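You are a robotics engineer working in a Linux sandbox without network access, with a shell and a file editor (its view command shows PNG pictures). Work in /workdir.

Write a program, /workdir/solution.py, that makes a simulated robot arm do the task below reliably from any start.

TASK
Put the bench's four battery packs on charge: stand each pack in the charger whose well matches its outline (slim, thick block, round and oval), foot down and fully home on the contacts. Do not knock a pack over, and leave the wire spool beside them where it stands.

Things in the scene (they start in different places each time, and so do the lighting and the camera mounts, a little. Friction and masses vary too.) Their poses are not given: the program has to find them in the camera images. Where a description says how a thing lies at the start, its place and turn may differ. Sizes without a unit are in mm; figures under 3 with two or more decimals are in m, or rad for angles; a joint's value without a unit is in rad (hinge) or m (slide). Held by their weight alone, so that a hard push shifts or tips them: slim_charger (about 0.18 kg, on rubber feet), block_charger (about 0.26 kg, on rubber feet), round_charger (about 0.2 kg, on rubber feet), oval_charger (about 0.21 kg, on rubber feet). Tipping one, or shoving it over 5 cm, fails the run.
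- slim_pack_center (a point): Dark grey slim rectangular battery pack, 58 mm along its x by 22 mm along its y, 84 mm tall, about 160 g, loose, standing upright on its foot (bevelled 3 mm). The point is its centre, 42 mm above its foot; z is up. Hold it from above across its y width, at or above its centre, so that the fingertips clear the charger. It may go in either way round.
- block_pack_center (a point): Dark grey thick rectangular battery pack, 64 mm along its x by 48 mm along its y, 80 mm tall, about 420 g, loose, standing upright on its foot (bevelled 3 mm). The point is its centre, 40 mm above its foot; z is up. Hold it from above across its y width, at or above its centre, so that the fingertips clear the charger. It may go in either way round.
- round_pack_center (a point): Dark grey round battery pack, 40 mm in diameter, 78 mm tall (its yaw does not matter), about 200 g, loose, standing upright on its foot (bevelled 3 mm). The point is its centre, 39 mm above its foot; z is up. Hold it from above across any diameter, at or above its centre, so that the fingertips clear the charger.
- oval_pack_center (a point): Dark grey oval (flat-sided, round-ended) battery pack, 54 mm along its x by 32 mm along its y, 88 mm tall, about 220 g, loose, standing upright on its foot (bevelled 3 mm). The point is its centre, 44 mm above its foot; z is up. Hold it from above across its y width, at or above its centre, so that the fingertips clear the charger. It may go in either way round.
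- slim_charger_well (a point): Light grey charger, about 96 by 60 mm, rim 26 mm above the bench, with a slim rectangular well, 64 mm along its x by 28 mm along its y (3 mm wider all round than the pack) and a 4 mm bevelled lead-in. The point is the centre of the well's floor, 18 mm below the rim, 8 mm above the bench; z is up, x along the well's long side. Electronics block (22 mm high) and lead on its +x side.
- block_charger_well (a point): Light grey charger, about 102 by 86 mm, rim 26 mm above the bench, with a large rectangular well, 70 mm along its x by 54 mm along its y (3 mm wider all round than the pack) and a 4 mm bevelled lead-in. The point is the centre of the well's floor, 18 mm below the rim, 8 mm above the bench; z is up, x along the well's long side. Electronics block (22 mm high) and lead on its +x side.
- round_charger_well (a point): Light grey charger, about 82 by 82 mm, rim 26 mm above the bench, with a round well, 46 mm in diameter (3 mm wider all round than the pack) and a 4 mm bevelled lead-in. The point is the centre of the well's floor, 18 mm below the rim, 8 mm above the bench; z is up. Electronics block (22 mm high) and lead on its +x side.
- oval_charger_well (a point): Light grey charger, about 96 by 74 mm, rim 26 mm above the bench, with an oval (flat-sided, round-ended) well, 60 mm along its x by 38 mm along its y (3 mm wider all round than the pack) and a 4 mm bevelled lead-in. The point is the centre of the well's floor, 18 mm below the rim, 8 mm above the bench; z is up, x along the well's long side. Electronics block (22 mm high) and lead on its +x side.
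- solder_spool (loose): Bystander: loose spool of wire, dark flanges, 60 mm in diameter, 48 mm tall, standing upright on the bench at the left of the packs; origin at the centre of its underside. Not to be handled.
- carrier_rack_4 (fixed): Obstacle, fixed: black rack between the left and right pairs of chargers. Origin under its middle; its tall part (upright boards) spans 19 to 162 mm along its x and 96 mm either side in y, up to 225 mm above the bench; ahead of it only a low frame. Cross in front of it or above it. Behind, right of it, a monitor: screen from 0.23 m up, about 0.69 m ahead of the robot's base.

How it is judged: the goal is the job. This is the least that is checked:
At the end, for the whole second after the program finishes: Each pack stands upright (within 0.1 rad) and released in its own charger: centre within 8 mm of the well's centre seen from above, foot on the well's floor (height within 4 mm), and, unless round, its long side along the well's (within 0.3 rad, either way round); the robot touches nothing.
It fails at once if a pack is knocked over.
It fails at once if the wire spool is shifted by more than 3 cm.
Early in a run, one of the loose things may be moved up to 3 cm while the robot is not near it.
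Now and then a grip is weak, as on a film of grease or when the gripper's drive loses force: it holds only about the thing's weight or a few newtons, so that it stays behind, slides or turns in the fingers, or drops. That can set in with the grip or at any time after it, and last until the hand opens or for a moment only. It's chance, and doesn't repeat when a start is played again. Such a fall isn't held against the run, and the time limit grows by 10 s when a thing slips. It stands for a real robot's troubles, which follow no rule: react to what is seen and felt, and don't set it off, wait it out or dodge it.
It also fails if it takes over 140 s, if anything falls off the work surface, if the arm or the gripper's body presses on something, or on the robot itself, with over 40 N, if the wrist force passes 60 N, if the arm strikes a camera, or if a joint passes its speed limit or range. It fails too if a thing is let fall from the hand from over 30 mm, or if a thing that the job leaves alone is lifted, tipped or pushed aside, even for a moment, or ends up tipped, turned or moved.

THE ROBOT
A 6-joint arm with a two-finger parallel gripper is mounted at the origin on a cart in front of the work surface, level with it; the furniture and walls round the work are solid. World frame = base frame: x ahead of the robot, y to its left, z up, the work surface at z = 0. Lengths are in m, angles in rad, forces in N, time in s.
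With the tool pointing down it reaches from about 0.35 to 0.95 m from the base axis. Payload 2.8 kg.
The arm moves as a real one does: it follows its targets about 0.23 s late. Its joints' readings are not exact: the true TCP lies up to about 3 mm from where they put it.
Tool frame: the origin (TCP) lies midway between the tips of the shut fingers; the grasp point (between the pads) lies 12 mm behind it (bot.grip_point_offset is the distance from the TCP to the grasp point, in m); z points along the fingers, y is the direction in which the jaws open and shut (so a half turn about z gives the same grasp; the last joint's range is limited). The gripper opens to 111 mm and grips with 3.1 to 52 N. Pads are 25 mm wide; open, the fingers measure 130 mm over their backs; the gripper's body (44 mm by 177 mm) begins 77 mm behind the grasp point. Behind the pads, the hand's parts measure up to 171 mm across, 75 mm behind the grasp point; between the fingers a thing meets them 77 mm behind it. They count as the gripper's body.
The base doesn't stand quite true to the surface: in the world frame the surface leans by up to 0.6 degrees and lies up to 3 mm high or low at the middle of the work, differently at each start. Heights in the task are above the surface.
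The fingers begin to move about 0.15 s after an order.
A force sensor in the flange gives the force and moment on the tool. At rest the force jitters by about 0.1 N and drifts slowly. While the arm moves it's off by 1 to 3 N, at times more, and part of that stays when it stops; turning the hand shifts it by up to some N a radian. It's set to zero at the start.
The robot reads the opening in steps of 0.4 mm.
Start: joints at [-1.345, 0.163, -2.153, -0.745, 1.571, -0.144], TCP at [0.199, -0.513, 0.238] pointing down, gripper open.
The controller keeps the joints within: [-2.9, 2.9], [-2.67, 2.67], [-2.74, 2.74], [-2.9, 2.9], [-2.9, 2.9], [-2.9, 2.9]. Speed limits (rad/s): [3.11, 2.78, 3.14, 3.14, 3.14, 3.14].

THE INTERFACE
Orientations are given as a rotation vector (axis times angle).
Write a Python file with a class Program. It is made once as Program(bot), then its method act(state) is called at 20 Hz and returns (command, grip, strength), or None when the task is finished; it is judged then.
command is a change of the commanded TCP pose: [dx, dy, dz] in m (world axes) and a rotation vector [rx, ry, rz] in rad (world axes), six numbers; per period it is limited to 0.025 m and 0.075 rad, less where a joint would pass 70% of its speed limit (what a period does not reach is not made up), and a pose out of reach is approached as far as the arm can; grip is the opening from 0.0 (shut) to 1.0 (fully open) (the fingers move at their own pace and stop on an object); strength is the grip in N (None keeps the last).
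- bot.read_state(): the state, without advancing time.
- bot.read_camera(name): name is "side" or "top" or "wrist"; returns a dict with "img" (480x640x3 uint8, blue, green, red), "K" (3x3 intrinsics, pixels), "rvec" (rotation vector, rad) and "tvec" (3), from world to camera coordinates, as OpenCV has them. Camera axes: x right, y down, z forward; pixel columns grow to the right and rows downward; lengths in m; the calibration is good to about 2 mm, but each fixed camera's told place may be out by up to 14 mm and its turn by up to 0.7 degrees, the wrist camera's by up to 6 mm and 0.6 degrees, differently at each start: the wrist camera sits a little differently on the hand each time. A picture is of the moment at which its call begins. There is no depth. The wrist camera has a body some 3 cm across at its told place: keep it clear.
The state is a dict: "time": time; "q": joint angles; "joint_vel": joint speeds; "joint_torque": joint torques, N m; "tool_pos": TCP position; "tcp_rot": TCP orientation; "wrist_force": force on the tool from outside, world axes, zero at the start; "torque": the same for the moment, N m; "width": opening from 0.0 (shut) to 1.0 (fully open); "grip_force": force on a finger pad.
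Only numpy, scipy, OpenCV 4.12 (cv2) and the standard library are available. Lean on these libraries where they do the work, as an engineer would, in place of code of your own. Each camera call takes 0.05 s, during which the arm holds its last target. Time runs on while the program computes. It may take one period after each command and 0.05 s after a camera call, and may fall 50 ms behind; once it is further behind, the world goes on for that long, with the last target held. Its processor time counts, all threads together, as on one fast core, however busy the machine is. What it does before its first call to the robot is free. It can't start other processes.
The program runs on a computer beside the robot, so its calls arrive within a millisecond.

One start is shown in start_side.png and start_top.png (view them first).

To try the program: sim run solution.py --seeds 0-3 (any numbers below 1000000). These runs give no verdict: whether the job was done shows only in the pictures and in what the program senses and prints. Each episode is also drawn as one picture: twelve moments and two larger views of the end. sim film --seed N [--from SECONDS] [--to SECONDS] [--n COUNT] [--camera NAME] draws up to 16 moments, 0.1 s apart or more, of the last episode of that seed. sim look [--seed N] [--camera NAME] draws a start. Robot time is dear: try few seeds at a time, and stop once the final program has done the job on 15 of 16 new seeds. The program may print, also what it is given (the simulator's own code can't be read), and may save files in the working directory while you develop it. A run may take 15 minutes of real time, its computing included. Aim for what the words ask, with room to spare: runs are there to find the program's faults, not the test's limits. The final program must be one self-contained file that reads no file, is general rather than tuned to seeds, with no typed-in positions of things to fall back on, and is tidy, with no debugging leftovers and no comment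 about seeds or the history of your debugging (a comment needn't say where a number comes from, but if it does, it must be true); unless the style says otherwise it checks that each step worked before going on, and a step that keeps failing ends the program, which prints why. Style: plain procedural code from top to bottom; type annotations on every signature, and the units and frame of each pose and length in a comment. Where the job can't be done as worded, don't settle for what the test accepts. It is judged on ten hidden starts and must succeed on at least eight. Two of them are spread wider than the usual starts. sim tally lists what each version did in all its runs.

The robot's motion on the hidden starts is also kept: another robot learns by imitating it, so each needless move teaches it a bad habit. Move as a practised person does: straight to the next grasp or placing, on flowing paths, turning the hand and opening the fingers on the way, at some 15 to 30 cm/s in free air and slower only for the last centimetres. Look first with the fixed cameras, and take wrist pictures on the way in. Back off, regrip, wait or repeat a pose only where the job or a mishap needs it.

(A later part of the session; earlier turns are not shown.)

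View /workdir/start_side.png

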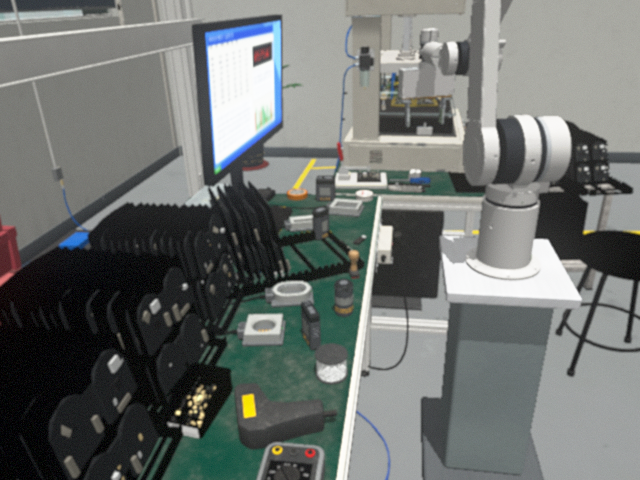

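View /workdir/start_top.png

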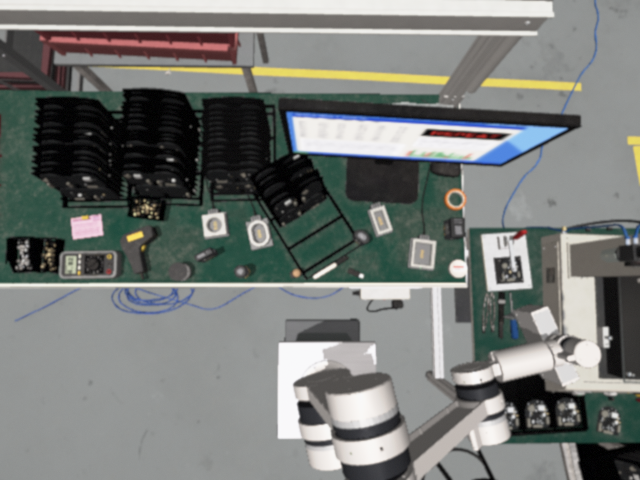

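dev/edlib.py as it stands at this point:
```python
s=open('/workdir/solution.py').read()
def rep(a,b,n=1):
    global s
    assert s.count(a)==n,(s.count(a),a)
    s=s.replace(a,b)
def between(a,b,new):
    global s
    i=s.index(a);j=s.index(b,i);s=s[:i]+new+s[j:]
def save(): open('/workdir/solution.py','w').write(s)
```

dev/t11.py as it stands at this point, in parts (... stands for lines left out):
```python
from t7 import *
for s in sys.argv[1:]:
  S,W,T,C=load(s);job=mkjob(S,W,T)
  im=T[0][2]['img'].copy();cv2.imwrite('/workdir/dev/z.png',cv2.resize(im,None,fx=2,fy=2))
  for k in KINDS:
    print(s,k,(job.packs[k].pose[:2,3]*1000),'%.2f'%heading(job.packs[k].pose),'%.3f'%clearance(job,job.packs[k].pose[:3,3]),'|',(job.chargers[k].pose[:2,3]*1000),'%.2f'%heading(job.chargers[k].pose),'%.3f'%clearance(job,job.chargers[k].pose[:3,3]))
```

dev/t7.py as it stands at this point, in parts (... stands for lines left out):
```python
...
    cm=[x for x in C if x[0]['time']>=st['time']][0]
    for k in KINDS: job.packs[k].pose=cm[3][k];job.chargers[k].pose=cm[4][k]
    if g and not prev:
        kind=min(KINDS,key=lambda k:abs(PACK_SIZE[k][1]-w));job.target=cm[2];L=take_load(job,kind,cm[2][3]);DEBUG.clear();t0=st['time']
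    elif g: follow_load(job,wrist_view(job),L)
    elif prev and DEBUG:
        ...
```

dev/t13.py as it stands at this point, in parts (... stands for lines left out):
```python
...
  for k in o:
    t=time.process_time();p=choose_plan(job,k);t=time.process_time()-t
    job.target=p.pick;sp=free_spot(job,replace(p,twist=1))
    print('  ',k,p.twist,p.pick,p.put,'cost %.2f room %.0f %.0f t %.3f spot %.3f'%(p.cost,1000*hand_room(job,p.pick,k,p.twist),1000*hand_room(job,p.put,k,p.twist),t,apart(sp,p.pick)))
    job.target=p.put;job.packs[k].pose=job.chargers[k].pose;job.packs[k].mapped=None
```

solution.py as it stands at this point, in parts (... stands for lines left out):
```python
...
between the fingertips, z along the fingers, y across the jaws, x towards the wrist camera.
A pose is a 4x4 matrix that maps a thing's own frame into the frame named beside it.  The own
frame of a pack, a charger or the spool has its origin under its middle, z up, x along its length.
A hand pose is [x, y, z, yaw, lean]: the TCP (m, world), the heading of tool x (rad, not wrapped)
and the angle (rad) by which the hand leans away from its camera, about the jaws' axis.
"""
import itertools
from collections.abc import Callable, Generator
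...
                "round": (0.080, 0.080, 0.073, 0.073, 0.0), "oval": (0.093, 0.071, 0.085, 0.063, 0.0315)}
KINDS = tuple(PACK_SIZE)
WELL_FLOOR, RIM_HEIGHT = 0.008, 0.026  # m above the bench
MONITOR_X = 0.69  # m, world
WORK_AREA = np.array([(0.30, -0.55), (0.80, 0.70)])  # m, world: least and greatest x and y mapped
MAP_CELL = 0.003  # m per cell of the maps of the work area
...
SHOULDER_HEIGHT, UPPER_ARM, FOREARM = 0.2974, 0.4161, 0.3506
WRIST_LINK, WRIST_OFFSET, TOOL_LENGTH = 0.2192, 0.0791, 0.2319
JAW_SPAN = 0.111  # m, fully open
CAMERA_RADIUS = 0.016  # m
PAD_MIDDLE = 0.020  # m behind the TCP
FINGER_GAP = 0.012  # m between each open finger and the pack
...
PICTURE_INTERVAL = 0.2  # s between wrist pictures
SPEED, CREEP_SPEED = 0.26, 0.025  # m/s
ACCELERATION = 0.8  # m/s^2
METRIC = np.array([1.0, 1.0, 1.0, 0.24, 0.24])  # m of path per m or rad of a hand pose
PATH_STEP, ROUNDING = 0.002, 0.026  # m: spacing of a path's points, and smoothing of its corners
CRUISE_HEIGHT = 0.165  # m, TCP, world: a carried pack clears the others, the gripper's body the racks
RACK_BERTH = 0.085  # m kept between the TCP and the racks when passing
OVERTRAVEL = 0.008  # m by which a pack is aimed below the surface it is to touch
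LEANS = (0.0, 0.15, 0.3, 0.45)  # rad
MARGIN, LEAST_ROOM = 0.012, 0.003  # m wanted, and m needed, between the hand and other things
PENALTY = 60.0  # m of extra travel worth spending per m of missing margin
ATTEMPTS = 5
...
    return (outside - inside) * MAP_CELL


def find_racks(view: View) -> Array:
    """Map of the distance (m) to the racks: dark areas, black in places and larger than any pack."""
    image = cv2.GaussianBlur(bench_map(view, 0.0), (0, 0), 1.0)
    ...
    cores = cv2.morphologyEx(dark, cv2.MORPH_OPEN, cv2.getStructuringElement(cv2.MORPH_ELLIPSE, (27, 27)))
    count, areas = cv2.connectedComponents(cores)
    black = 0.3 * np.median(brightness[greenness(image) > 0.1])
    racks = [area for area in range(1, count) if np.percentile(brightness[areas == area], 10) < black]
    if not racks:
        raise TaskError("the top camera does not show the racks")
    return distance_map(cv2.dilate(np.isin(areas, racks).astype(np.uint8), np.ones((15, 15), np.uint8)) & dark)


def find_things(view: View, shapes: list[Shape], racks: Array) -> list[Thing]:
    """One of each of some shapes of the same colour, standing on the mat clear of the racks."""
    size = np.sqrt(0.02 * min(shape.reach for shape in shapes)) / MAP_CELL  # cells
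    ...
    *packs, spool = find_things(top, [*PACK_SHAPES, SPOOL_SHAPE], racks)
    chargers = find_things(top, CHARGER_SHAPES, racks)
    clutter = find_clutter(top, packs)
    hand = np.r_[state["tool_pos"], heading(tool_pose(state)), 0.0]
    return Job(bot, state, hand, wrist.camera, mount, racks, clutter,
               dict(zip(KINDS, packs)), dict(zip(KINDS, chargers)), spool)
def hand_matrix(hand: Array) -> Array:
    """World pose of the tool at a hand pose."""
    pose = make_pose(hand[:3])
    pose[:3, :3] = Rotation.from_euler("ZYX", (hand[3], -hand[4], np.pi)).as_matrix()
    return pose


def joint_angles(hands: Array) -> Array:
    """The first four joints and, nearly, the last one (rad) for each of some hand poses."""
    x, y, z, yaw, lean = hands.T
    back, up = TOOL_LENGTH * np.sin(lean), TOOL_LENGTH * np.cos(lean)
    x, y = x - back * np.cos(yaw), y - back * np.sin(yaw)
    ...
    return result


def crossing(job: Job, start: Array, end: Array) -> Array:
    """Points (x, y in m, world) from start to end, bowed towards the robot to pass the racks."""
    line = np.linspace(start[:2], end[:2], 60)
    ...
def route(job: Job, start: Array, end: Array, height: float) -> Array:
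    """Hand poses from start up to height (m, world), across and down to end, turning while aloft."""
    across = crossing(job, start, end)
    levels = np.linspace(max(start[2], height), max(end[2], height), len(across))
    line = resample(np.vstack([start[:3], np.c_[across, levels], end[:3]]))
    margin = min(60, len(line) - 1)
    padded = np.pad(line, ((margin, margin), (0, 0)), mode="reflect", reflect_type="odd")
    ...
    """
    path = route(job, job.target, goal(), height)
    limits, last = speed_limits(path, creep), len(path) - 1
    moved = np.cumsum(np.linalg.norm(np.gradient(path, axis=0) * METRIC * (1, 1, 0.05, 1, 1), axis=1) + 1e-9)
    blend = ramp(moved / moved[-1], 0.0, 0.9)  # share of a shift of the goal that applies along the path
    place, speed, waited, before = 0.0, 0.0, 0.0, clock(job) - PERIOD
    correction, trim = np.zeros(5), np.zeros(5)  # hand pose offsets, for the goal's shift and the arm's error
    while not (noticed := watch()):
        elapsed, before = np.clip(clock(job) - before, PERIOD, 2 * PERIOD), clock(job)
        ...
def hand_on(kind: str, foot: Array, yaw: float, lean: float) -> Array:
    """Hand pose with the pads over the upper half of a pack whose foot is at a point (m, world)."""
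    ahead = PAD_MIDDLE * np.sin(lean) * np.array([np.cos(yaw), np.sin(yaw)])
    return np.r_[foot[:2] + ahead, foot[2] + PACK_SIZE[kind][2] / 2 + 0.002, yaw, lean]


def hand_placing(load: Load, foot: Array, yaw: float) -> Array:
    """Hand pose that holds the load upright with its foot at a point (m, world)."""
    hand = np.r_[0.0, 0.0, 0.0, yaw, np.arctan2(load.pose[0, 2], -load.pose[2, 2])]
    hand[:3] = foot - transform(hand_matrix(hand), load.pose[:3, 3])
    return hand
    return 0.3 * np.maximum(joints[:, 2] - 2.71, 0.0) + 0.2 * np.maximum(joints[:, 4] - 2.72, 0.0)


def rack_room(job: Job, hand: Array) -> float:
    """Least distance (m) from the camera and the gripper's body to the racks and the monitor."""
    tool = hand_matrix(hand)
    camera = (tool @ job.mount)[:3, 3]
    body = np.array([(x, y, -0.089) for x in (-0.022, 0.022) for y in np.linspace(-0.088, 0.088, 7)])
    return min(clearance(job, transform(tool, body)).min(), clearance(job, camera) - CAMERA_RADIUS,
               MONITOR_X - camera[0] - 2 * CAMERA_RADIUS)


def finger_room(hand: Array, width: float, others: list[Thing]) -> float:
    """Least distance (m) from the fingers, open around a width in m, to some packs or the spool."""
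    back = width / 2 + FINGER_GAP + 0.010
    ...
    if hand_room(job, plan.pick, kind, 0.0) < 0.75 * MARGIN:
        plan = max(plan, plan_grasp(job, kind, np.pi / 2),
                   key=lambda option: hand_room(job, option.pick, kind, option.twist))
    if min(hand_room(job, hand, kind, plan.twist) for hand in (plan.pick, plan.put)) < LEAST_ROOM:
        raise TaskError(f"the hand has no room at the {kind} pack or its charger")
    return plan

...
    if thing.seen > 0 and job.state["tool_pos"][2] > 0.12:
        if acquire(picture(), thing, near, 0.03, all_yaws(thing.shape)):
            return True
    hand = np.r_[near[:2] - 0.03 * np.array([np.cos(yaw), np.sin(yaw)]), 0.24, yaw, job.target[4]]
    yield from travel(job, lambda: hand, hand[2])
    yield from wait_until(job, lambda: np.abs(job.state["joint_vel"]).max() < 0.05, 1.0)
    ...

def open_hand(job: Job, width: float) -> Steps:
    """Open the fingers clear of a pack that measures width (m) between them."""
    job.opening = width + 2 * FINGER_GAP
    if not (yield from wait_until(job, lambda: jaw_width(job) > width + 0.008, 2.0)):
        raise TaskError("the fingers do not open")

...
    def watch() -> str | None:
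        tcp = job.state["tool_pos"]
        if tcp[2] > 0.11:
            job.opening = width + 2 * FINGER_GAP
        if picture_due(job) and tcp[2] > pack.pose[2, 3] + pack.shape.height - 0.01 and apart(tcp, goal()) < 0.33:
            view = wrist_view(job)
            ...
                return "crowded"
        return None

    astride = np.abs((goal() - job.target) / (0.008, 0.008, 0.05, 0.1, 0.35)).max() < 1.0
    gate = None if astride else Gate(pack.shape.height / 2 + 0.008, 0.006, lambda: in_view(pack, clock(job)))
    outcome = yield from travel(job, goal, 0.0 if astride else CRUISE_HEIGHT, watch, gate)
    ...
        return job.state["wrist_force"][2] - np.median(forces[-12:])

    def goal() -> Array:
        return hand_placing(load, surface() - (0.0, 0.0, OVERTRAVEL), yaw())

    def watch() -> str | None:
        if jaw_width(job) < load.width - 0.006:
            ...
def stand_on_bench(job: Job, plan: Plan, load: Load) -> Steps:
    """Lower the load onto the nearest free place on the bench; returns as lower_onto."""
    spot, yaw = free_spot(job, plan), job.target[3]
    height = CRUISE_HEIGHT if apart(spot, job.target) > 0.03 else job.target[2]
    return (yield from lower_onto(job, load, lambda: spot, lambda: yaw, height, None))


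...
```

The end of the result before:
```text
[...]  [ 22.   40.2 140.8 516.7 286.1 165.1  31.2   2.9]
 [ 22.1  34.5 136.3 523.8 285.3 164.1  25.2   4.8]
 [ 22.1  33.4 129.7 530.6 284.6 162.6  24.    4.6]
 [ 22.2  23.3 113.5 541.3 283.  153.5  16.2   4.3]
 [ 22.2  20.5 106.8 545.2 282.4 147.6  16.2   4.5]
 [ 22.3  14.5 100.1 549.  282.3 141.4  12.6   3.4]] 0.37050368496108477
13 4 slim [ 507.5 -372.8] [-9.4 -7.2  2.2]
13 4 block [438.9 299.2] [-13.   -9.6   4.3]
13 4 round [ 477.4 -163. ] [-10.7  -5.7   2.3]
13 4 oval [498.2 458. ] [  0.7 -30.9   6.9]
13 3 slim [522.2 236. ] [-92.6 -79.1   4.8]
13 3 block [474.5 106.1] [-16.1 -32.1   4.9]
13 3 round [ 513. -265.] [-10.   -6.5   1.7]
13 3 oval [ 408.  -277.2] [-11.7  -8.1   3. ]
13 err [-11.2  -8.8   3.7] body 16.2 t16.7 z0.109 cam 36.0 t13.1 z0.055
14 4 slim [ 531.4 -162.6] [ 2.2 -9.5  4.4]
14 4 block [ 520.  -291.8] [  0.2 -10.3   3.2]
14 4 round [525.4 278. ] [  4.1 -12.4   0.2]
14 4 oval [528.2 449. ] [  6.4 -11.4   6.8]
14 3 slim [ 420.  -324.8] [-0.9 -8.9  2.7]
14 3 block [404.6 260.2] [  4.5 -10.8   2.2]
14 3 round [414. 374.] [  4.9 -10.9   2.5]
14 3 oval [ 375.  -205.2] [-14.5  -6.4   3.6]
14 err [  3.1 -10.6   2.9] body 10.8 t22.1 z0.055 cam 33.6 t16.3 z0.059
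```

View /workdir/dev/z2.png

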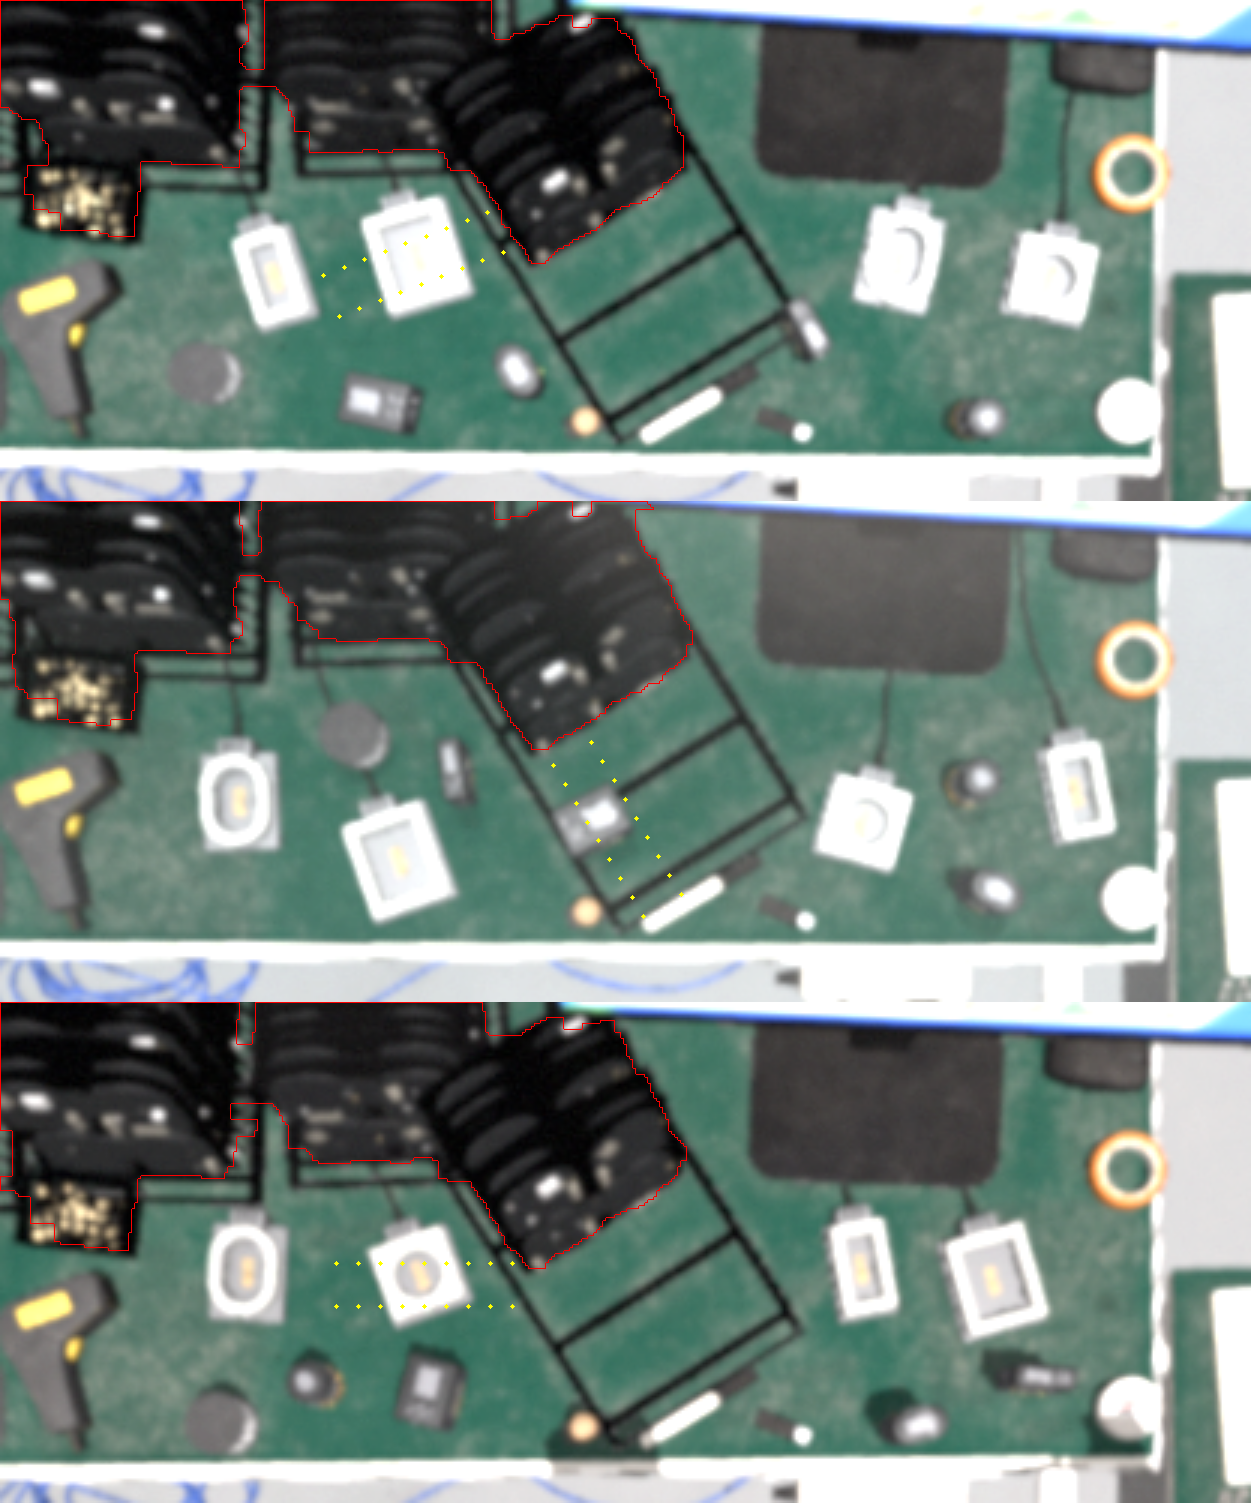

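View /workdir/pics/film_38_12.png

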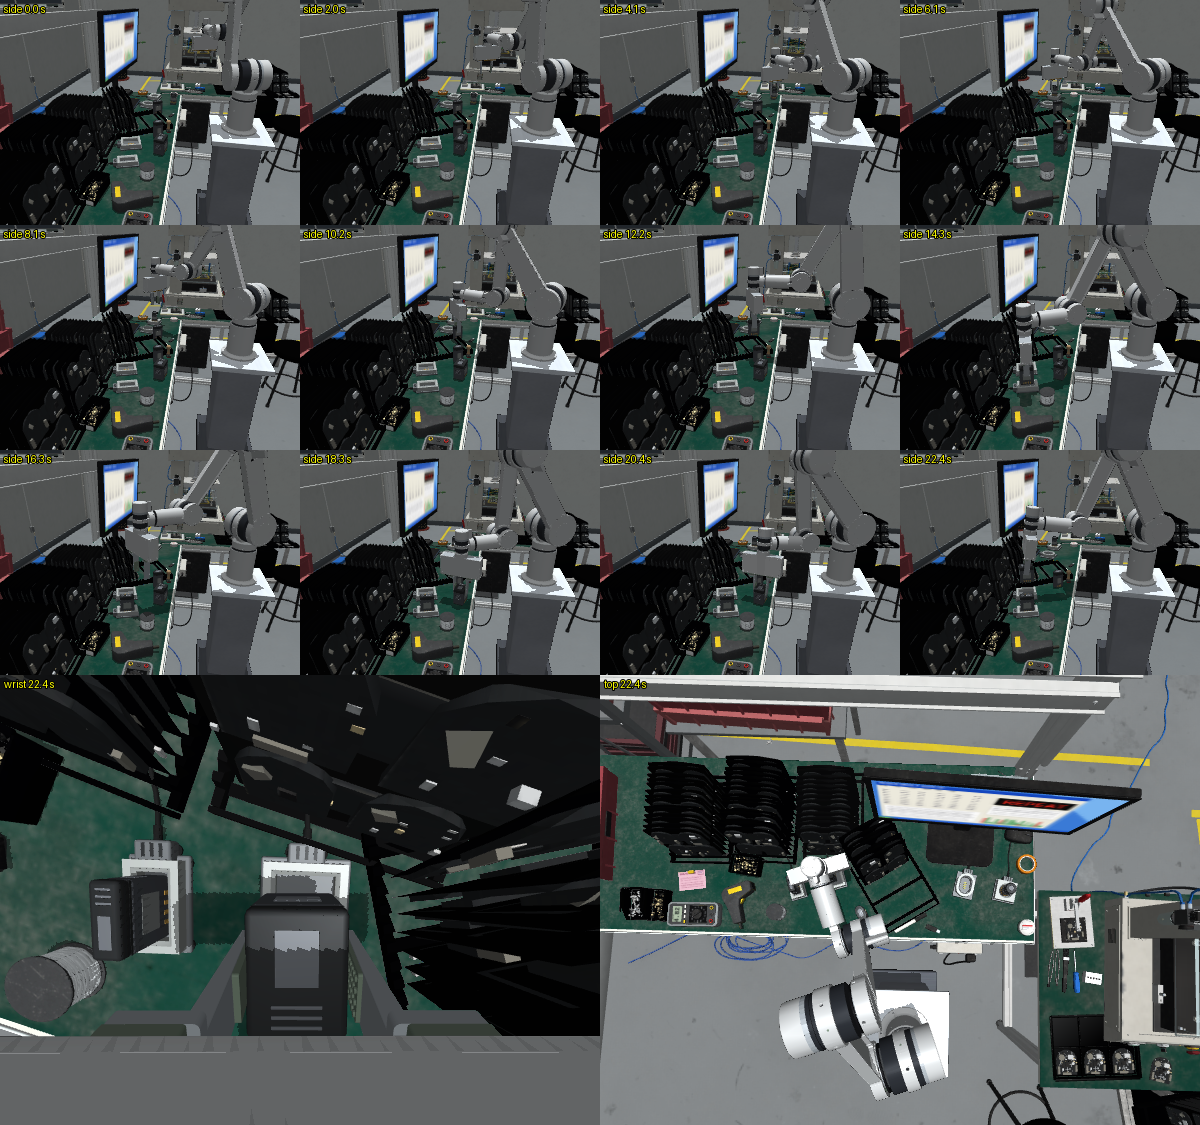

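```bash
cd /workdir && cat > dev/t18.py <<'E'
from t7 import *
S,W,T,C=load(13);job=mkjob(S,W,T)
R=make_pose((0.565,0.07,0),(0,0,np.radians(31)))
def rect(v,z):
    v=replace(v,camera=np.linalg.inv(R)@v.camera)
    im=plan_view(v,np.array([-.25,-.15,z]),np.array([450,300]),.001)[0].astype(np.uint8)
    im=cv2.resize(cv2.convertScaleAbs(im,alpha=1.8),None,fx=2,fy=2)
    for x in range(-200,200,50): cv2.line(im,(0,(x+250)*2),(20,(x+250)*2),(0,0,255));cv2.line(im,(580,(x+250)*2),(600,(x+250)*2),(0,0,255))
    for y in(-100,0,100): cv2.line(im,((y+150)*2,0),((y+150)*2,900),(0,0,255))
    return im[::-1,::-1]
ims=[]
v=make_view(T[0][2]);v.camera[:3,3]+=(-.0112,-.0088,.0037);print(v.camera[:3,3]*1000);ims.append(rect(v,.008))
for t in(12.4,16.2):
    st,c=min(W,key=lambda w:abs(w[0]['time']-t));job.state=st;job.bot.read_camera=lambda n:c;v=wrist_view(job);ims.append(rect(v,.008));print((np.linalg.inv(R)@v.camera)[:3,3]*1000)
cv2.imwrite('/workdir/dev/z.png',np.hstack(ims))
E
python3 dev/t18.py
```

View /workdir/dev/z.png

```text
[ 352.1   18.2 1376.7]
[-11.8  88.4 328.5]
[-61.4  -3.5 306.4]
```

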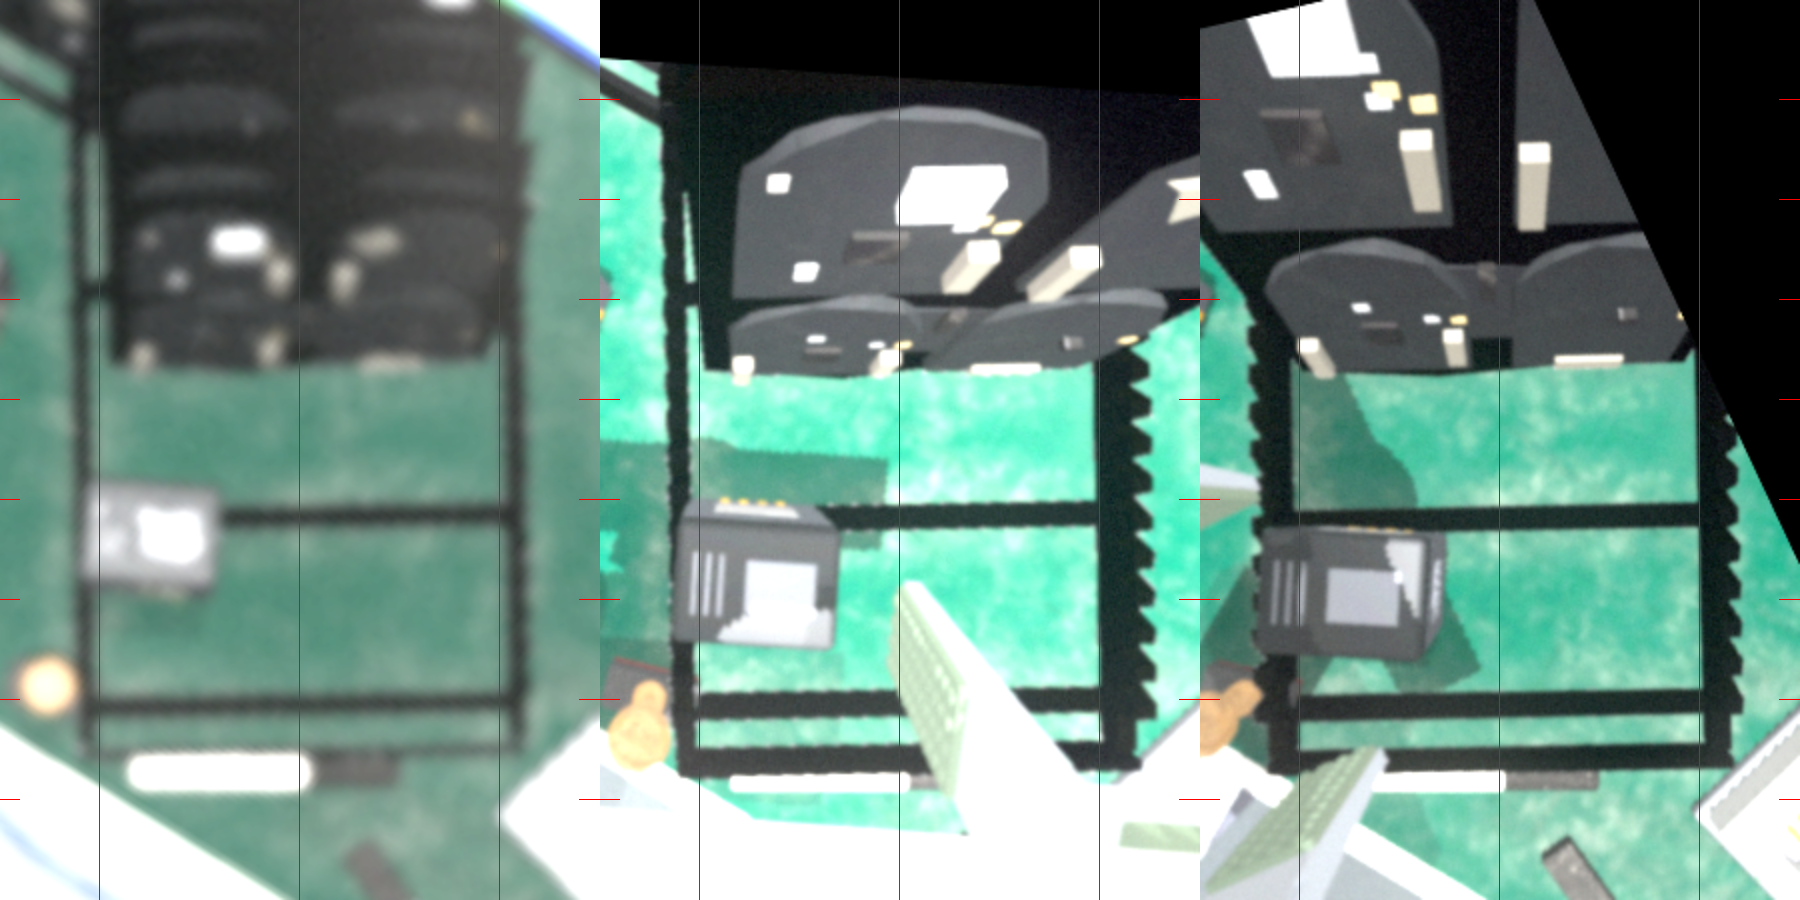

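```bash
cd /workdir && cat > dev/ed5.py <<'E'
from edlib import *
rep('''A hand pose is [x, y, z, yaw, lean]: the TCP (m, world), the heading of tool x (rad, not wrapped)
and the angle (rad) by which the hand leans away from its camera, about the jaws' axis.
''','''A hand pose is [x, y, z, yaw, lean, roll]: the TCP (m, world), the heading of tool x (rad, not
wrapped), the angle (rad) by which the hand leans away from its camera, about the jaws' axis, and
the angle (rad) by which it is tilted to its right, about its heading.
''')
rep('''MONITOR_X = ''','''# The middle rack in its own frame, m: x from and to and half width of its tall part, and the
# half width and the x of the two front crossbars of its low frame.
RACK_BOX, RACK_FRAME = (0.019, 0.162, 0.096), (0.1075, -0.054, -0.148)
MONITOR_X = ''')
rep("0.24, 0.24])","0.24, 0.24, 0.24])")
rep('''MARGIN, LEAST_ROOM = 0.012, 0.003''','''MAX_ROLL = 0.1  # rad; the wells have room for a pack tilted that much
MARGIN, LEAST_ROOM = 0.012, 0.005''')
rep('''def find_racks(view''','''def fill_box(canvas: Array, pose: Array, back: float, front: float, side: float, value: int) -> None:
    """Paint on a map the rectangle from back to front in x and side either way in y (m) of a world pose."""
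    corners = transform(pose, np.array([(x, y, 0.0) for x in (back, front) for y in (-side, side)]))
    fill_hull(canvas, ((corners[:, :2] - WORK_AREA[0]) / MAP_CELL)[:, ::-1], value)


def find_middle_rack(brightness: Array, racks: Array) -> Array:
    """World pose of the middle rack, from its low frame's thin dark lines just ahead of the racks' map."""
    lines = 1.0 - brightness / (cv2.morphologyEx(brightness, cv2.MORPH_CLOSE, np.ones((7, 7))) + 1.0)
    lines = np.minimum(lines, 0.5) * (racks == 0)
    candidates = np.abs(distance_map(racks) - RACK_BOX[0]) < 0.025
    side, *bars = RACK_FRAME
    strokes = [[(0.0, y), (bars[-1], y)] for y in (-side, side)] + [[(x, -side), (x, side)] for x in bars]
    points = np.vstack([np.linspace(*stroke, 60) for stroke in strokes]) / MAP_CELL

    def match(yaw: float) -> tuple[float, tuple[int, int], float]:
        cells = np.round(points @ make_pose(rotvec=(0.0, 0.0, yaw))[:2, :2].T).astype(int) + 64
        template = np.zeros((129, 129), np.float32)
        np.add.at(template, tuple(cells.T), 1.0 / len(cells))
        _, score, _, place = cv2.minMaxLoc(cv2.filter2D(lines, -1, template) * candidates)
        return score, place, yaw

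    rough = max(map(match, np.arange(-1.0, 1.0, 0.07)))[2]
    score, (column, row), yaw = max(map(match, rough + np.arange(-3, 4) * 0.012))
    print("rack", score, WORK_AREA[0] + np.array([row, column]) * MAP_CELL, yaw)  # DEV
    if score < 0.15:
        raise TaskError("the top camera does not show the middle rack")
    return make_pose(np.r_[WORK_AREA[0] + np.array([row, column]) * MAP_CELL, 0.0], (0.0, 0.0, yaw))


def find_racks(view''')
between('''    racks = [area for area''','''def find_things''','''    black_areas = [area for area in range(1, count) if np.percentile(brightness[areas == area], 10) < black]
    racks = cv2.dilate(np.isin(areas, black_areas).astype(np.uint8), np.ones((15, 15), np.uint8)) & dark
    middle = find_middle_rack(brightness, racks)
    racks = cv2.dilate(racks, square)  # a rack reaches a little beyond what looks dark from above
    fill_box(racks, middle, -0.1, 0.12, 0.125, 0)
    fill_box(racks, middle, *RACK_BOX, 1)
    return distance_map(racks)


''')
rep('heading(tool_pose(state)), 0.0]','heading(tool_pose(state)), 0.0, 0.0]')
rep('''Rotation.from_euler("ZYX", (hand[3], -hand[4], np.pi)).as_matrix()''','''Rotation.from_euler("ZXY", (hand[3], hand[5] + np.pi, hand[4])).as_matrix()''')
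rep("x, y, z, yaw, lean = hands.T","x, y, z, yaw, lean, _ = hands.T")
rep("(1, 1, 0.05, 1, 1)","(1, 1, 0.05, 1, 1, 1)")
rep("np.zeros(5), np.zeros(5)","np.zeros(6), np.zeros(6)")
rep("+ 0.002, yaw, lean]","+ 0.002, yaw, lean, 0.0]")
rep('''-load.pose[2, 2])]''','''-load.pose[2, 2]), 0.0]''')
rep("0.24, yaw, job.target[4]]","0.24, yaw, job.target[4], 0.0]")
rep("(0.008, 0.008, 0.05, 0.1, 0.35)","(0.008, 0.008, 0.05, 0.1, 0.35, 0.05)")
# rack_room moves up, used by route
between('def rack_room','def finger_room','''def give_way(job: Job, hand: Array, foot: Array) -> Array:
    """The hand pose, tilted sideways about its load's foot (m, world) if a rack leaves too little room."""
    def tilted(roll: float) -> Array:
        turn = Rotation.from_rotvec(roll * np.array([np.cos(hand[3]), np.sin(hand[3]), 0.0]))
        return np.r_[foot + turn.apply(hand[:3] - foot), hand[3:5], roll]

    roll = min((MARGIN - rack_room(job, hand)) / (hand[2] - foot[2] + BODY_START), MAX_ROLL)
    return max(hand, tilted(roll), tilted(-roll), key=lambda option: rack_room(job, option)) if roll > 0 else hand


''')
rep('''def crossing(job''','''def rack_room(job: Job, hand: Array) -> float:
    """Least distance (m) from the camera and the gripper's body to the racks and the monitor."""
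    tool = hand_matrix(hand)
    camera = (tool @ job.mount)[:3, 3]
    return min(clearance(job, transform(tool, BODY_RIM)).min(), clearance(job, camera) - CAMERA_RADIUS,
               MONITOR_X - camera[0] - 2 * CAMERA_RADIUS)


def crossing(job''')
rep('''CAMERA_RADIUS = ''','''BODY_START = 0.089  # m behind the TCP
BODY_RIM = np.array([(x, y, -BODY_START) for x in (-0.022, 0.0, 0.022)
                     for y in np.linspace(-0.0885, 0.0885, 9)])  # m, tool frame: the body's underside
CAMERA_RADIUS = ''')
rep('''    levels = np.linspace(max(start[2], height), max(end[2], height), len(across))
''','''    # Beside a rack the hand goes higher, so as to move straight up or down where its body passes the top.
    extras = [0.035 * (height >= CRUISE_HEIGHT and rack_room(job, hand) < 2 * MARGIN) for hand in (start, end)]
    levels = np.linspace(*np.maximum((start[2], end[2]), height + np.array(extras)), len(across))
''')
rep('''    if min(hand_room(job, hand, kind, plan.twist) for hand in (plan.pick, plan.put)) < LEAST_ROOM:
''','''    put = plan.pick if plan.twist else give_way(job, plan.put, well_floor(job.chargers[kind]))
    if min(hand_room(job, plan.pick, kind, plan.twist), rack_room(job, put)) < LEAST_ROOM:
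''')
rep('''        return hand_placing(load, surface() - (0.0, 0.0, OVERTRAVEL), yaw())
''','''        hand = give_way(job, hand_placing(load, surface(), yaw()), surface())
        return hand - (0.0, 0.0, OVERTRAVEL, 0.0, 0.0, 0.0)
''')
rep('''    job.opening = width + 2 * FINGER_GAP
    if not''','''    job.opening = width + 2 * FINGER_GAP + 0.16 * abs(job.target[5])
    if not''')
rep('''    height = CRUISE_HEIGHT if apart(spot, job.target) > 0.03 else job.target[2]
''','''    distance = apart(spot, transform(hand_matrix(job.target), load.pose[:3, 3]))
    height = min(job.target[2] + 3.0 * distance, CRUISE_HEIGHT)
''')
save()
E
cd dev; python3 ed5.py; cd ..; export OMP_NUM_THREADS=1; sed -i 's/job.target=cm\[2\]/job.target=np.r_[cm[2],0][:6]/' dev/t7.py; python3 - <<'E'
import sys;sys.path.insert(0,'/workdir')
from solution import *
for h in ([0,0,0,.4,.3,0],[0,0,0,0,0,.1]):
    print(hand_matrix(np.array(h))[:3,:3].round(3)); 
print(Rotation.from_euler("ZYX",(.4,-.3,np.pi)).as_matrix().round(3))
E
sed -i 's/1000\*hand_room(job,p.put,k,p.twist)/1000*rack_room(job,give_way(job,p.put,well_floor(job.chargers[k])))/' dev/t13.py; python3 dev/t13.py 2 5 6 7 8 9 10 11 12 13 14 15; python3 dev/t12.py 12 13 14 | grep -A12 err | grep -v "^1. [34]"; sed -n 1,30p dev/t1.py
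```

View /workdir/dev/z.png

```text
[[ 0.88   0.389  0.272]
 [ 0.372 -0.921  0.115]
 [ 0.296  0.    -0.955]]
[[ 1.     0.     0.   ]
 [ 0.    -0.995  0.1  ]
 [ 0.    -0.1   -0.995]]
[[ 0.88   0.389  0.272]
 [ 0.372 -0.921  0.115]
 [ 0.296  0.    -0.955]]
rack 0.4846278727054596 [0.57 0.07] 0.5520000000000014
2 ('round', 'block', 'slim', 'oval') 0.016
   round 0.0 [ 0.38 -0.24  0.04 -1.05  0.    0.  ] [ 0.57 -0.34  0.05 -1.05  0.    0.  ] cost 0.64 room 49 51 t 0.056 spot 0.015
   block 0.0 [ 0.46 -0.3   0.04  0.26  0.    0.  ] [0.44 0.51 0.05 0.26 0.   0.  ] cost 1.16 room 67 43 t 0.022 spot 0.006
   slim 0.0 [0.53 0.32 0.04 1.05 0.   0.  ] [0.44 0.23 0.05 0.   0.   0.  ] cost 0.56 room 34 52 t 0.018 spot 0.000
   oval 0.0 [0.52 0.43 0.05 1.57 0.   0.  ] [ 0.51 -0.14  0.05  0.26  0.    0.  ] cost 1.09 room 28 67 t 0.025 spot 0.017
rack 0.4076422452926636 [0.56 0.07] 0.5640000000000014
5 ('slim', 'block', 'round', 'oval') 0.027
   slim 0.0 [ 0.41 -0.24  0.04 -0.26  0.15  0.  ] [ 0.52  0.26  0.05 -0.26  0.15  0.  ] cost 1.13 room 49 17 t 0.031 spot 0.001
   block 0.0 [0.47 0.09 0.04 0.52 0.15 0.  ] [0.53 0.4  0.05 0.26 0.15 0.  ] cost 0.74 room 16 40 t 0.024 spot 0.033
   round 0.0 [0.38 0.26 0.04 0.   0.   0.  ] [ 0.5  -0.09  0.05  0.    0.    0.  ] cost 0.60 room 107 84 t 0.060 spot 0.000
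   oval 0.0 [ 0.5  -0.21  0.05  0.26  0.    0.  ] [ 0.5  -0.36  0.05  0.    0.    0.  ] cost 0.30 room 67 83 t 0.016 spot 0.000
rack 0.40450820326805115 [0.56 0.06] 0.5760000000000014
6 ('round', 'slim', 'oval', 'block') 0.017
   round 0.0 [ 0.39 -0.33  0.04 -1.05  0.    0.  ] [ 0.54 -0.36  0.05 -1.05  0.    0.  ] cost 0.54 room 97 82 t 0.048 spot 0.007
   slim 0.0 [ 0.39 -0.18  0.04  0.79  0.    0.  ] [ 0.47 -0.24  0.05  0.    0.    0.  ] cost 0.71 room 184 114 t 0.025 spot 0.039
   oval 0.0 [ 0.46  0.07  0.05 -0.26  0.15  0.  ] [0.54 0.31 0.05 0.   0.15 0.  ] cost 0.74 room 31 29 t 0.027 spot 0.015
   block 0.0 [0.41 0.32 0.04 0.52 0.15 0.  ] [0.53 0.43 0.05 0.   0.15 0.  ] cost 0.54 room 50 30 t 0.031 spot 0.001
rack 0.430786669254303 [0.56 0.07] 0.5760000000000014
7 ('slim', 'oval', 'block', 'round') 0.019
   slim 0.0 [ 0.44 -0.3   0.04 -1.31  0.    0.  ] [ 0.52 -0.41  0.05 -0.26  0.    0.  ] cost 0.70 room 12 69 t 0.020 spot 0.029
   oval 0.0 [ 0.39 -0.33  0.05 -1.05  0.    0.  ] [ 0.46  0.41  0.05 -0.26  0.    0.  ] cost 1.02 room 96 80 t 0.015 spot 0.000
   block 0.0 [ 0.42  0.19  0.04 -0.52  0.    0.  ] [0.52 0.28 0.05 0.   0.   0.  ] cost 0.42 room 25 20 t 0.018 spot 0.000
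   round 0.0 [0.37 0.26 0.04 0.   0.   0.  ] [ 0.54 -0.06  0.05  0.    0.    0.  ] cost 0.52 room 107 41 t 0.055 spot 0.000
rack 0.4676225483417511 [0.56 0.06] 0.5640000000000014
8 ('round', 'oval', 'block', 'slim') 0.022
   round 0.0 [ 0.48 -0.41  0.04 -1.05  0.    0.  ] [ 0.44  0.23  0.05 -0.52  0.    0.  ] cost 1.05 room 139 23 t 0.087 spot 0.022
   oval 0.0 [ 0.51  0.32  0.05 -0.79  0.    0.  ] [0.48 0.47 0.05 0.   0.   0.  ] cost 0.37 room 53 50 t 0.020 spot 0.011
   block 1.5707963267948966 [ 0.49  0.1   0.04 -2.36  0.    0.  ] [ 0.49  0.1   0.04 -2.36  0.    0.  ] cost 0.80 room 15 15 t 0.070 spot 0.056
   slim 0.0 [ 0.39 -0.19  0.04 -1.57  0.    0.  ] [ 0.52 -0.32  0.05 -0.26  0.    0.  ] cost 0.74 room 92 68 t 0.027 spot 0.000
rack 0.46366995573043823 [0.57 0.07] 0.5520000000000014
9 ('slim', 'oval', 'block', 'round') 0.023
   slim 0.0 [ 0.39 -0.2   0.04 -0.79  0.    0.  ] [ 0.5  -0.35  0.05  0.    0.    0.  ] cost 0.69 room 64 80 t 0.019 spot 0.003
   oval 0.0 [ 0.46 -0.27  0.05 -0.79  0.    0.  ] [ 0.51 -0.12  0.05  0.    0.    0.  ] cost 0.45 room 43 72 t 0.027 spot 0.032
   block 0.0 [0.46 0.17 0.04 0.26 0.15 0.  ] [ 0.52  0.27  0.05 -0.26  0.15  0.  ] cost 0.64 room 17 41 t 0.033 spot 0.032
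   round 0.0 [ 0.4   0.38  0.04 -1.05  0.    0.  ] [ 0.52  0.4   0.05 -1.05  0.    0.  ] cost 0.43 room 22 47 t 0.070 spot 0.018
rack 0.37343132495880127 [0.56 0.07] 0.5640000000000014
10 ('oval', 'slim', 'block', 'round') 0.023
   oval 0.0 [ 0.38 -0.32  0.05 -2.09  0.3   0.  ] [0.53 0.26 0.05 0.   0.3  0.  ] cost 1.84 room 226 11 t 0.047 spot 0.016
   slim 0.0 [0.43 0.18 0.04 0.79 0.   0.  ] [ 0.47 -0.26  0.05  0.26  0.    0.  ] cost 0.72 room 16 109 t 0.020 spot 0.027
   block 0.0 [ 0.51 -0.08  0.04  0.52  0.    0.  ] [ 0.5   0.42  0.05 -0.26  0.    0.  ] cost 0.74 room 45 50 t 0.022 spot 0.001
   round 0.0 [0.4  0.25 0.04 0.   0.   0.  ] [ 0.5  -0.39  0.05  0.    0.    0.  ] cost 0.85 room 75 77 t 0.089 spot 0.000
rack 0.4457174837589264 [0.54 0.07] 0.5760000000000014
11 ('block', 'oval', 'round', 'slim') 0.023
   block 0.0 [ 0.5  -0.36  0.04 -1.31  0.    0.  ] [ 0.51 -0.22  0.05 -0.26  0.    0.  ] cost 0.69 room 135 72 t 0.026 spot 0.001
   oval 0.0 [ 0.37 -0.21  0.05  0.26  0.    0.  ] [0.51 0.48 0.05 3.14 0.   0.  ] cost 1.33 room 81 27 t 0.051 spot 0.000
   round 0.0 [0.42 0.16 0.04 2.62 0.   0.  ] [0.53 0.34 0.05 2.62 0.   0.  ] cost 0.70 room 47 41 t 0.083 spot 0.030
   slim 0.0 [0.4  0.29 0.04 2.62 0.   0.  ] [ 0.51 -0.09  0.05  0.    0.    0.  ] cost 0.89 room 57 61 t 0.042 spot 0.000
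rack 0.47674211859703064 [0.56 0.08] 0.5400000000000014
12 ('round', 'slim', 'block', 'oval') 0.024
   round 0.0 [ 0.38 -0.27  0.04 -1.05  0.    0.  ] [ 0.52 -0.35  0.05 -1.05  0.    0.  ] cost 0.58 room 119 103 t 0.072 spot 0.000
   slim 0.0 [ 0.46 -0.1   0.04  0.52  0.    0.  ] [0.52 0.42 0.05 0.26 0.   0.  ] cost 1.00 room 102 23 t 0.031 spot 0.009
   block 0.0 [0.39 0.31 0.04 1.31 0.3  0.  ] [0.55 0.28 0.05 0.26 0.3  0.  ] cost 1.28 room 89 11 t 0.044 spot 0.001
   oval 0.0 [0.42 0.18 0.05 0.52 0.   0.  ] [ 0.54 -0.2   0.05 -0.26  0.    0.  ] cost 0.64 room 41 49 t 0.022 spot 0.006
rack 0.3555046021938324 [0.57 0.08] 0.5520000000000014
13 ('oval', 'block', 'slim', 'round') 0.024
   oval 0.0 [ 0.41 -0.28  0.05 -2.09  0.    0.  ] [0.5  0.46 0.05 0.   0.   0.  ] cost 1.32 room 49 54 t 0.023 spot 0.000
   block 1.5707963267948966 [0.48 0.11 0.04 0.52 0.15 0.  ] [0.48 0.11 0.04 0.52 0.15 0.  ] cost 0.55 room 18 18 t 0.079 spot 0.033
   slim 1.5707963267948966 [0.52 0.24 0.04 1.83 0.   0.  ] [0.52 0.24 0.04 1.83 0.   0.  ] cost 0.44 room 21 21 t 0.108 spot 0.116
   round 0.0 [ 0.51 -0.27  0.04  1.57  0.    0.  ] [ 0.48 -0.16  0.05  1.57  0.    0.  ] cost 0.69 room 81 161 t 0.064 spot 0.039
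rack 0.4809299409389496 [0.55 0.08] 0.5760000000000014
14 ('slim', 'oval', 'round', 'block') 0.023
   slim 0.0 [ 0.42 -0.32  0.04 -1.57  0.    0.  ] [ 0.53 -0.16  0.05  0.26  0.    0.  ] cost 0.86 room 81 51 t 0.036 spot 0.026
   oval 0.0 [ 0.38 -0.21  0.05  1.83  0.    0.  ] [0.53 0.45 0.05 3.14 0.   0.  ] cost 1.31 room 96 30 t 0.048 spot 0.003
   round 0.0 [0.41 0.37 0.04 2.62 0.   0.  ] [0.53 0.28 0.05 2.62 0.   0.  ] cost 0.46 room 38 25 t 0.085 spot 0.000
   block 0.0 [0.4  0.26 0.04 2.88 0.   0.  ] [ 0.52 -0.29  0.05  0.26  0.    0.  ] cost 0.99 room 80 62 t 0.044 spot 0.000
rack 0.39455825090408325 [0.56 0.07] 0.5520000000000014
15 ('oval', 'block', 'round', 'slim') 0.023
   oval 0.0 [ 0.38 -0.28  0.05 -1.57  0.    0.  ] [ 0.51  0.46  0.05 -0.26  0.    0.  ] cost 1.19 room 60 30 t 0.021 spot 0.001
   block 0.0 [ 0.4   0.32  0.04 -1.05  0.    0.  ] [ 0.52 -0.11  0.05  0.26  0.    0.  ] cost 0.82 room 54 66 t 0.030 spot 0.001
   round 0.0 [ 0.48 -0.22  0.04  0.52  0.    0.  ] [0.5  0.24 0.05 1.57 0.   0.  ] cost 0.74 room 46 13 t 0.119 spot 0.012
   slim 0.0 [0.41 0.22 0.04 1.57 0.   0.  ] [ 0.55 -0.34  0.05  0.26  0.    0.  ] cost 0.76 room 36 39 t 0.021 spot 0.032
12 err [ 1.7 -9.1  2.2] body 9.4 t22.3 z0.141 cam 43.8 t14.4 z0.064
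[[ 21.6  62.4 193.1 454.1 293.4 166.2  56.9   5.4]
 [ 21.6  57.9 185.5 461.2 292.4 165.8  52.1   3.8]
 [ 21.7  54.  178.1 468.6 291.4 165.6  47.9   4.5]
 [ 21.8  48.  162.1 485.4 289.5 165.8  40.8   4. ]
 [ 21.9  44.3 158.1 492.7 288.7 165.7  36.6   4.2]
 [ 21.9  39.4 151.1 500.2 287.8 165.5  30.6   4. ]
 [ 22.   35.6 137.1 516.7 286.1 165.1  25.8   2.9]
 [ 22.1  30.7 132.7 523.8 285.3 164.1  19.8   4.8]
 [ 22.1  29.5 126.3 530.6 284.6 162.6  17.4   4.6]
 [ 22.2  19.9 110.5 541.3 283.  153.5   9.6   4.3]
 [ 22.2  16.5 103.7 545.2 282.4 147.6   9.6   4.5]
 [ 22.3   9.4  97.  549.  282.3 141.4   6.    3.4]] 0.37050368496108477
--
13 err [-11.2  -8.8   3.7] body 9.6 t26.3 z0.125 cam 25.2 t29.8 z0.062
rack 0.4809299409389496 [0.6 0.1] 0.5760000000000014
14 err [  3.1 -10.6   2.9] body -3.0 t22.1 z0.055 cam 25.2 t16.3 z0.059
import sys,pickle,time,glob;sys.path.insert(0,'/workdir');sys.path.insert(0,'/workdir/dev')
import solution as A
from solution import *
from lg import load
np.set_printoptions(precision=2,suppress=True,linewidth=200)
lsa=A.linear_sum_assignment;R=[]
def f(sc,maximize):
    r,c=lsa(sc,maximize=True);tot=sc[r,c].sum();m=[]
    for i in r:
        s=sc.copy();s[i,c[i]]=-9;a,b=lsa(s,maximize=True);m.append(tot-s[a,b].sum())
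    R.append('own %s margin %s rank %d/%d'%(sc[r,c],np.array(m),c.max()+1,sc.shape[1]));return r,c
A.linear_sum_assignment=f
ims=[]
for s in sys.argv[1:]:
    shot=pickle.load(open(f'dev/s{s}.pkl','rb'))['top'] if int(s)<12 else load(s)[2][0][2]
    v=make_view(shot); t=time.process_time()
    F=find_racks(v);P=find_things(v,PACK_SHAPES+[SPOOL_SHAPE],F)+find_things(v,CHARGER_SHAPES,F)
    print(s,round(time.process_time()-t,2),*R[-2:])
    im=cv2.resize(v.image,None,fx=2,fy=2,interpolation=cv2.INTER_CUBIC)
    for k,th in enumerate(P):
        q=project(v,transform(th.pose,silhouette(v,th.shape,th.pose)[0]))*2+.5
        for u in q[::2]: cv2.circle(im,tuple(u.round().astype(int).tolist()),0,[(0,0,255),(255,100,0),(0,255,255),(255,0,255),(255,255,255)][k%5],-1)
    c=np.argwhere((F>0)&(F<.004))*MAP_CELL+WORK_AREA[0]
    for u in project(v,np.c_[c,np.zeros(len(c))])*2: cv2.circle(im,tuple(u.round().astype(int).tolist()),0,(0,255,0),-1)
    ims.append(im[300:590,220:1000])
from lg import sheet;sheet(ims,2)
```

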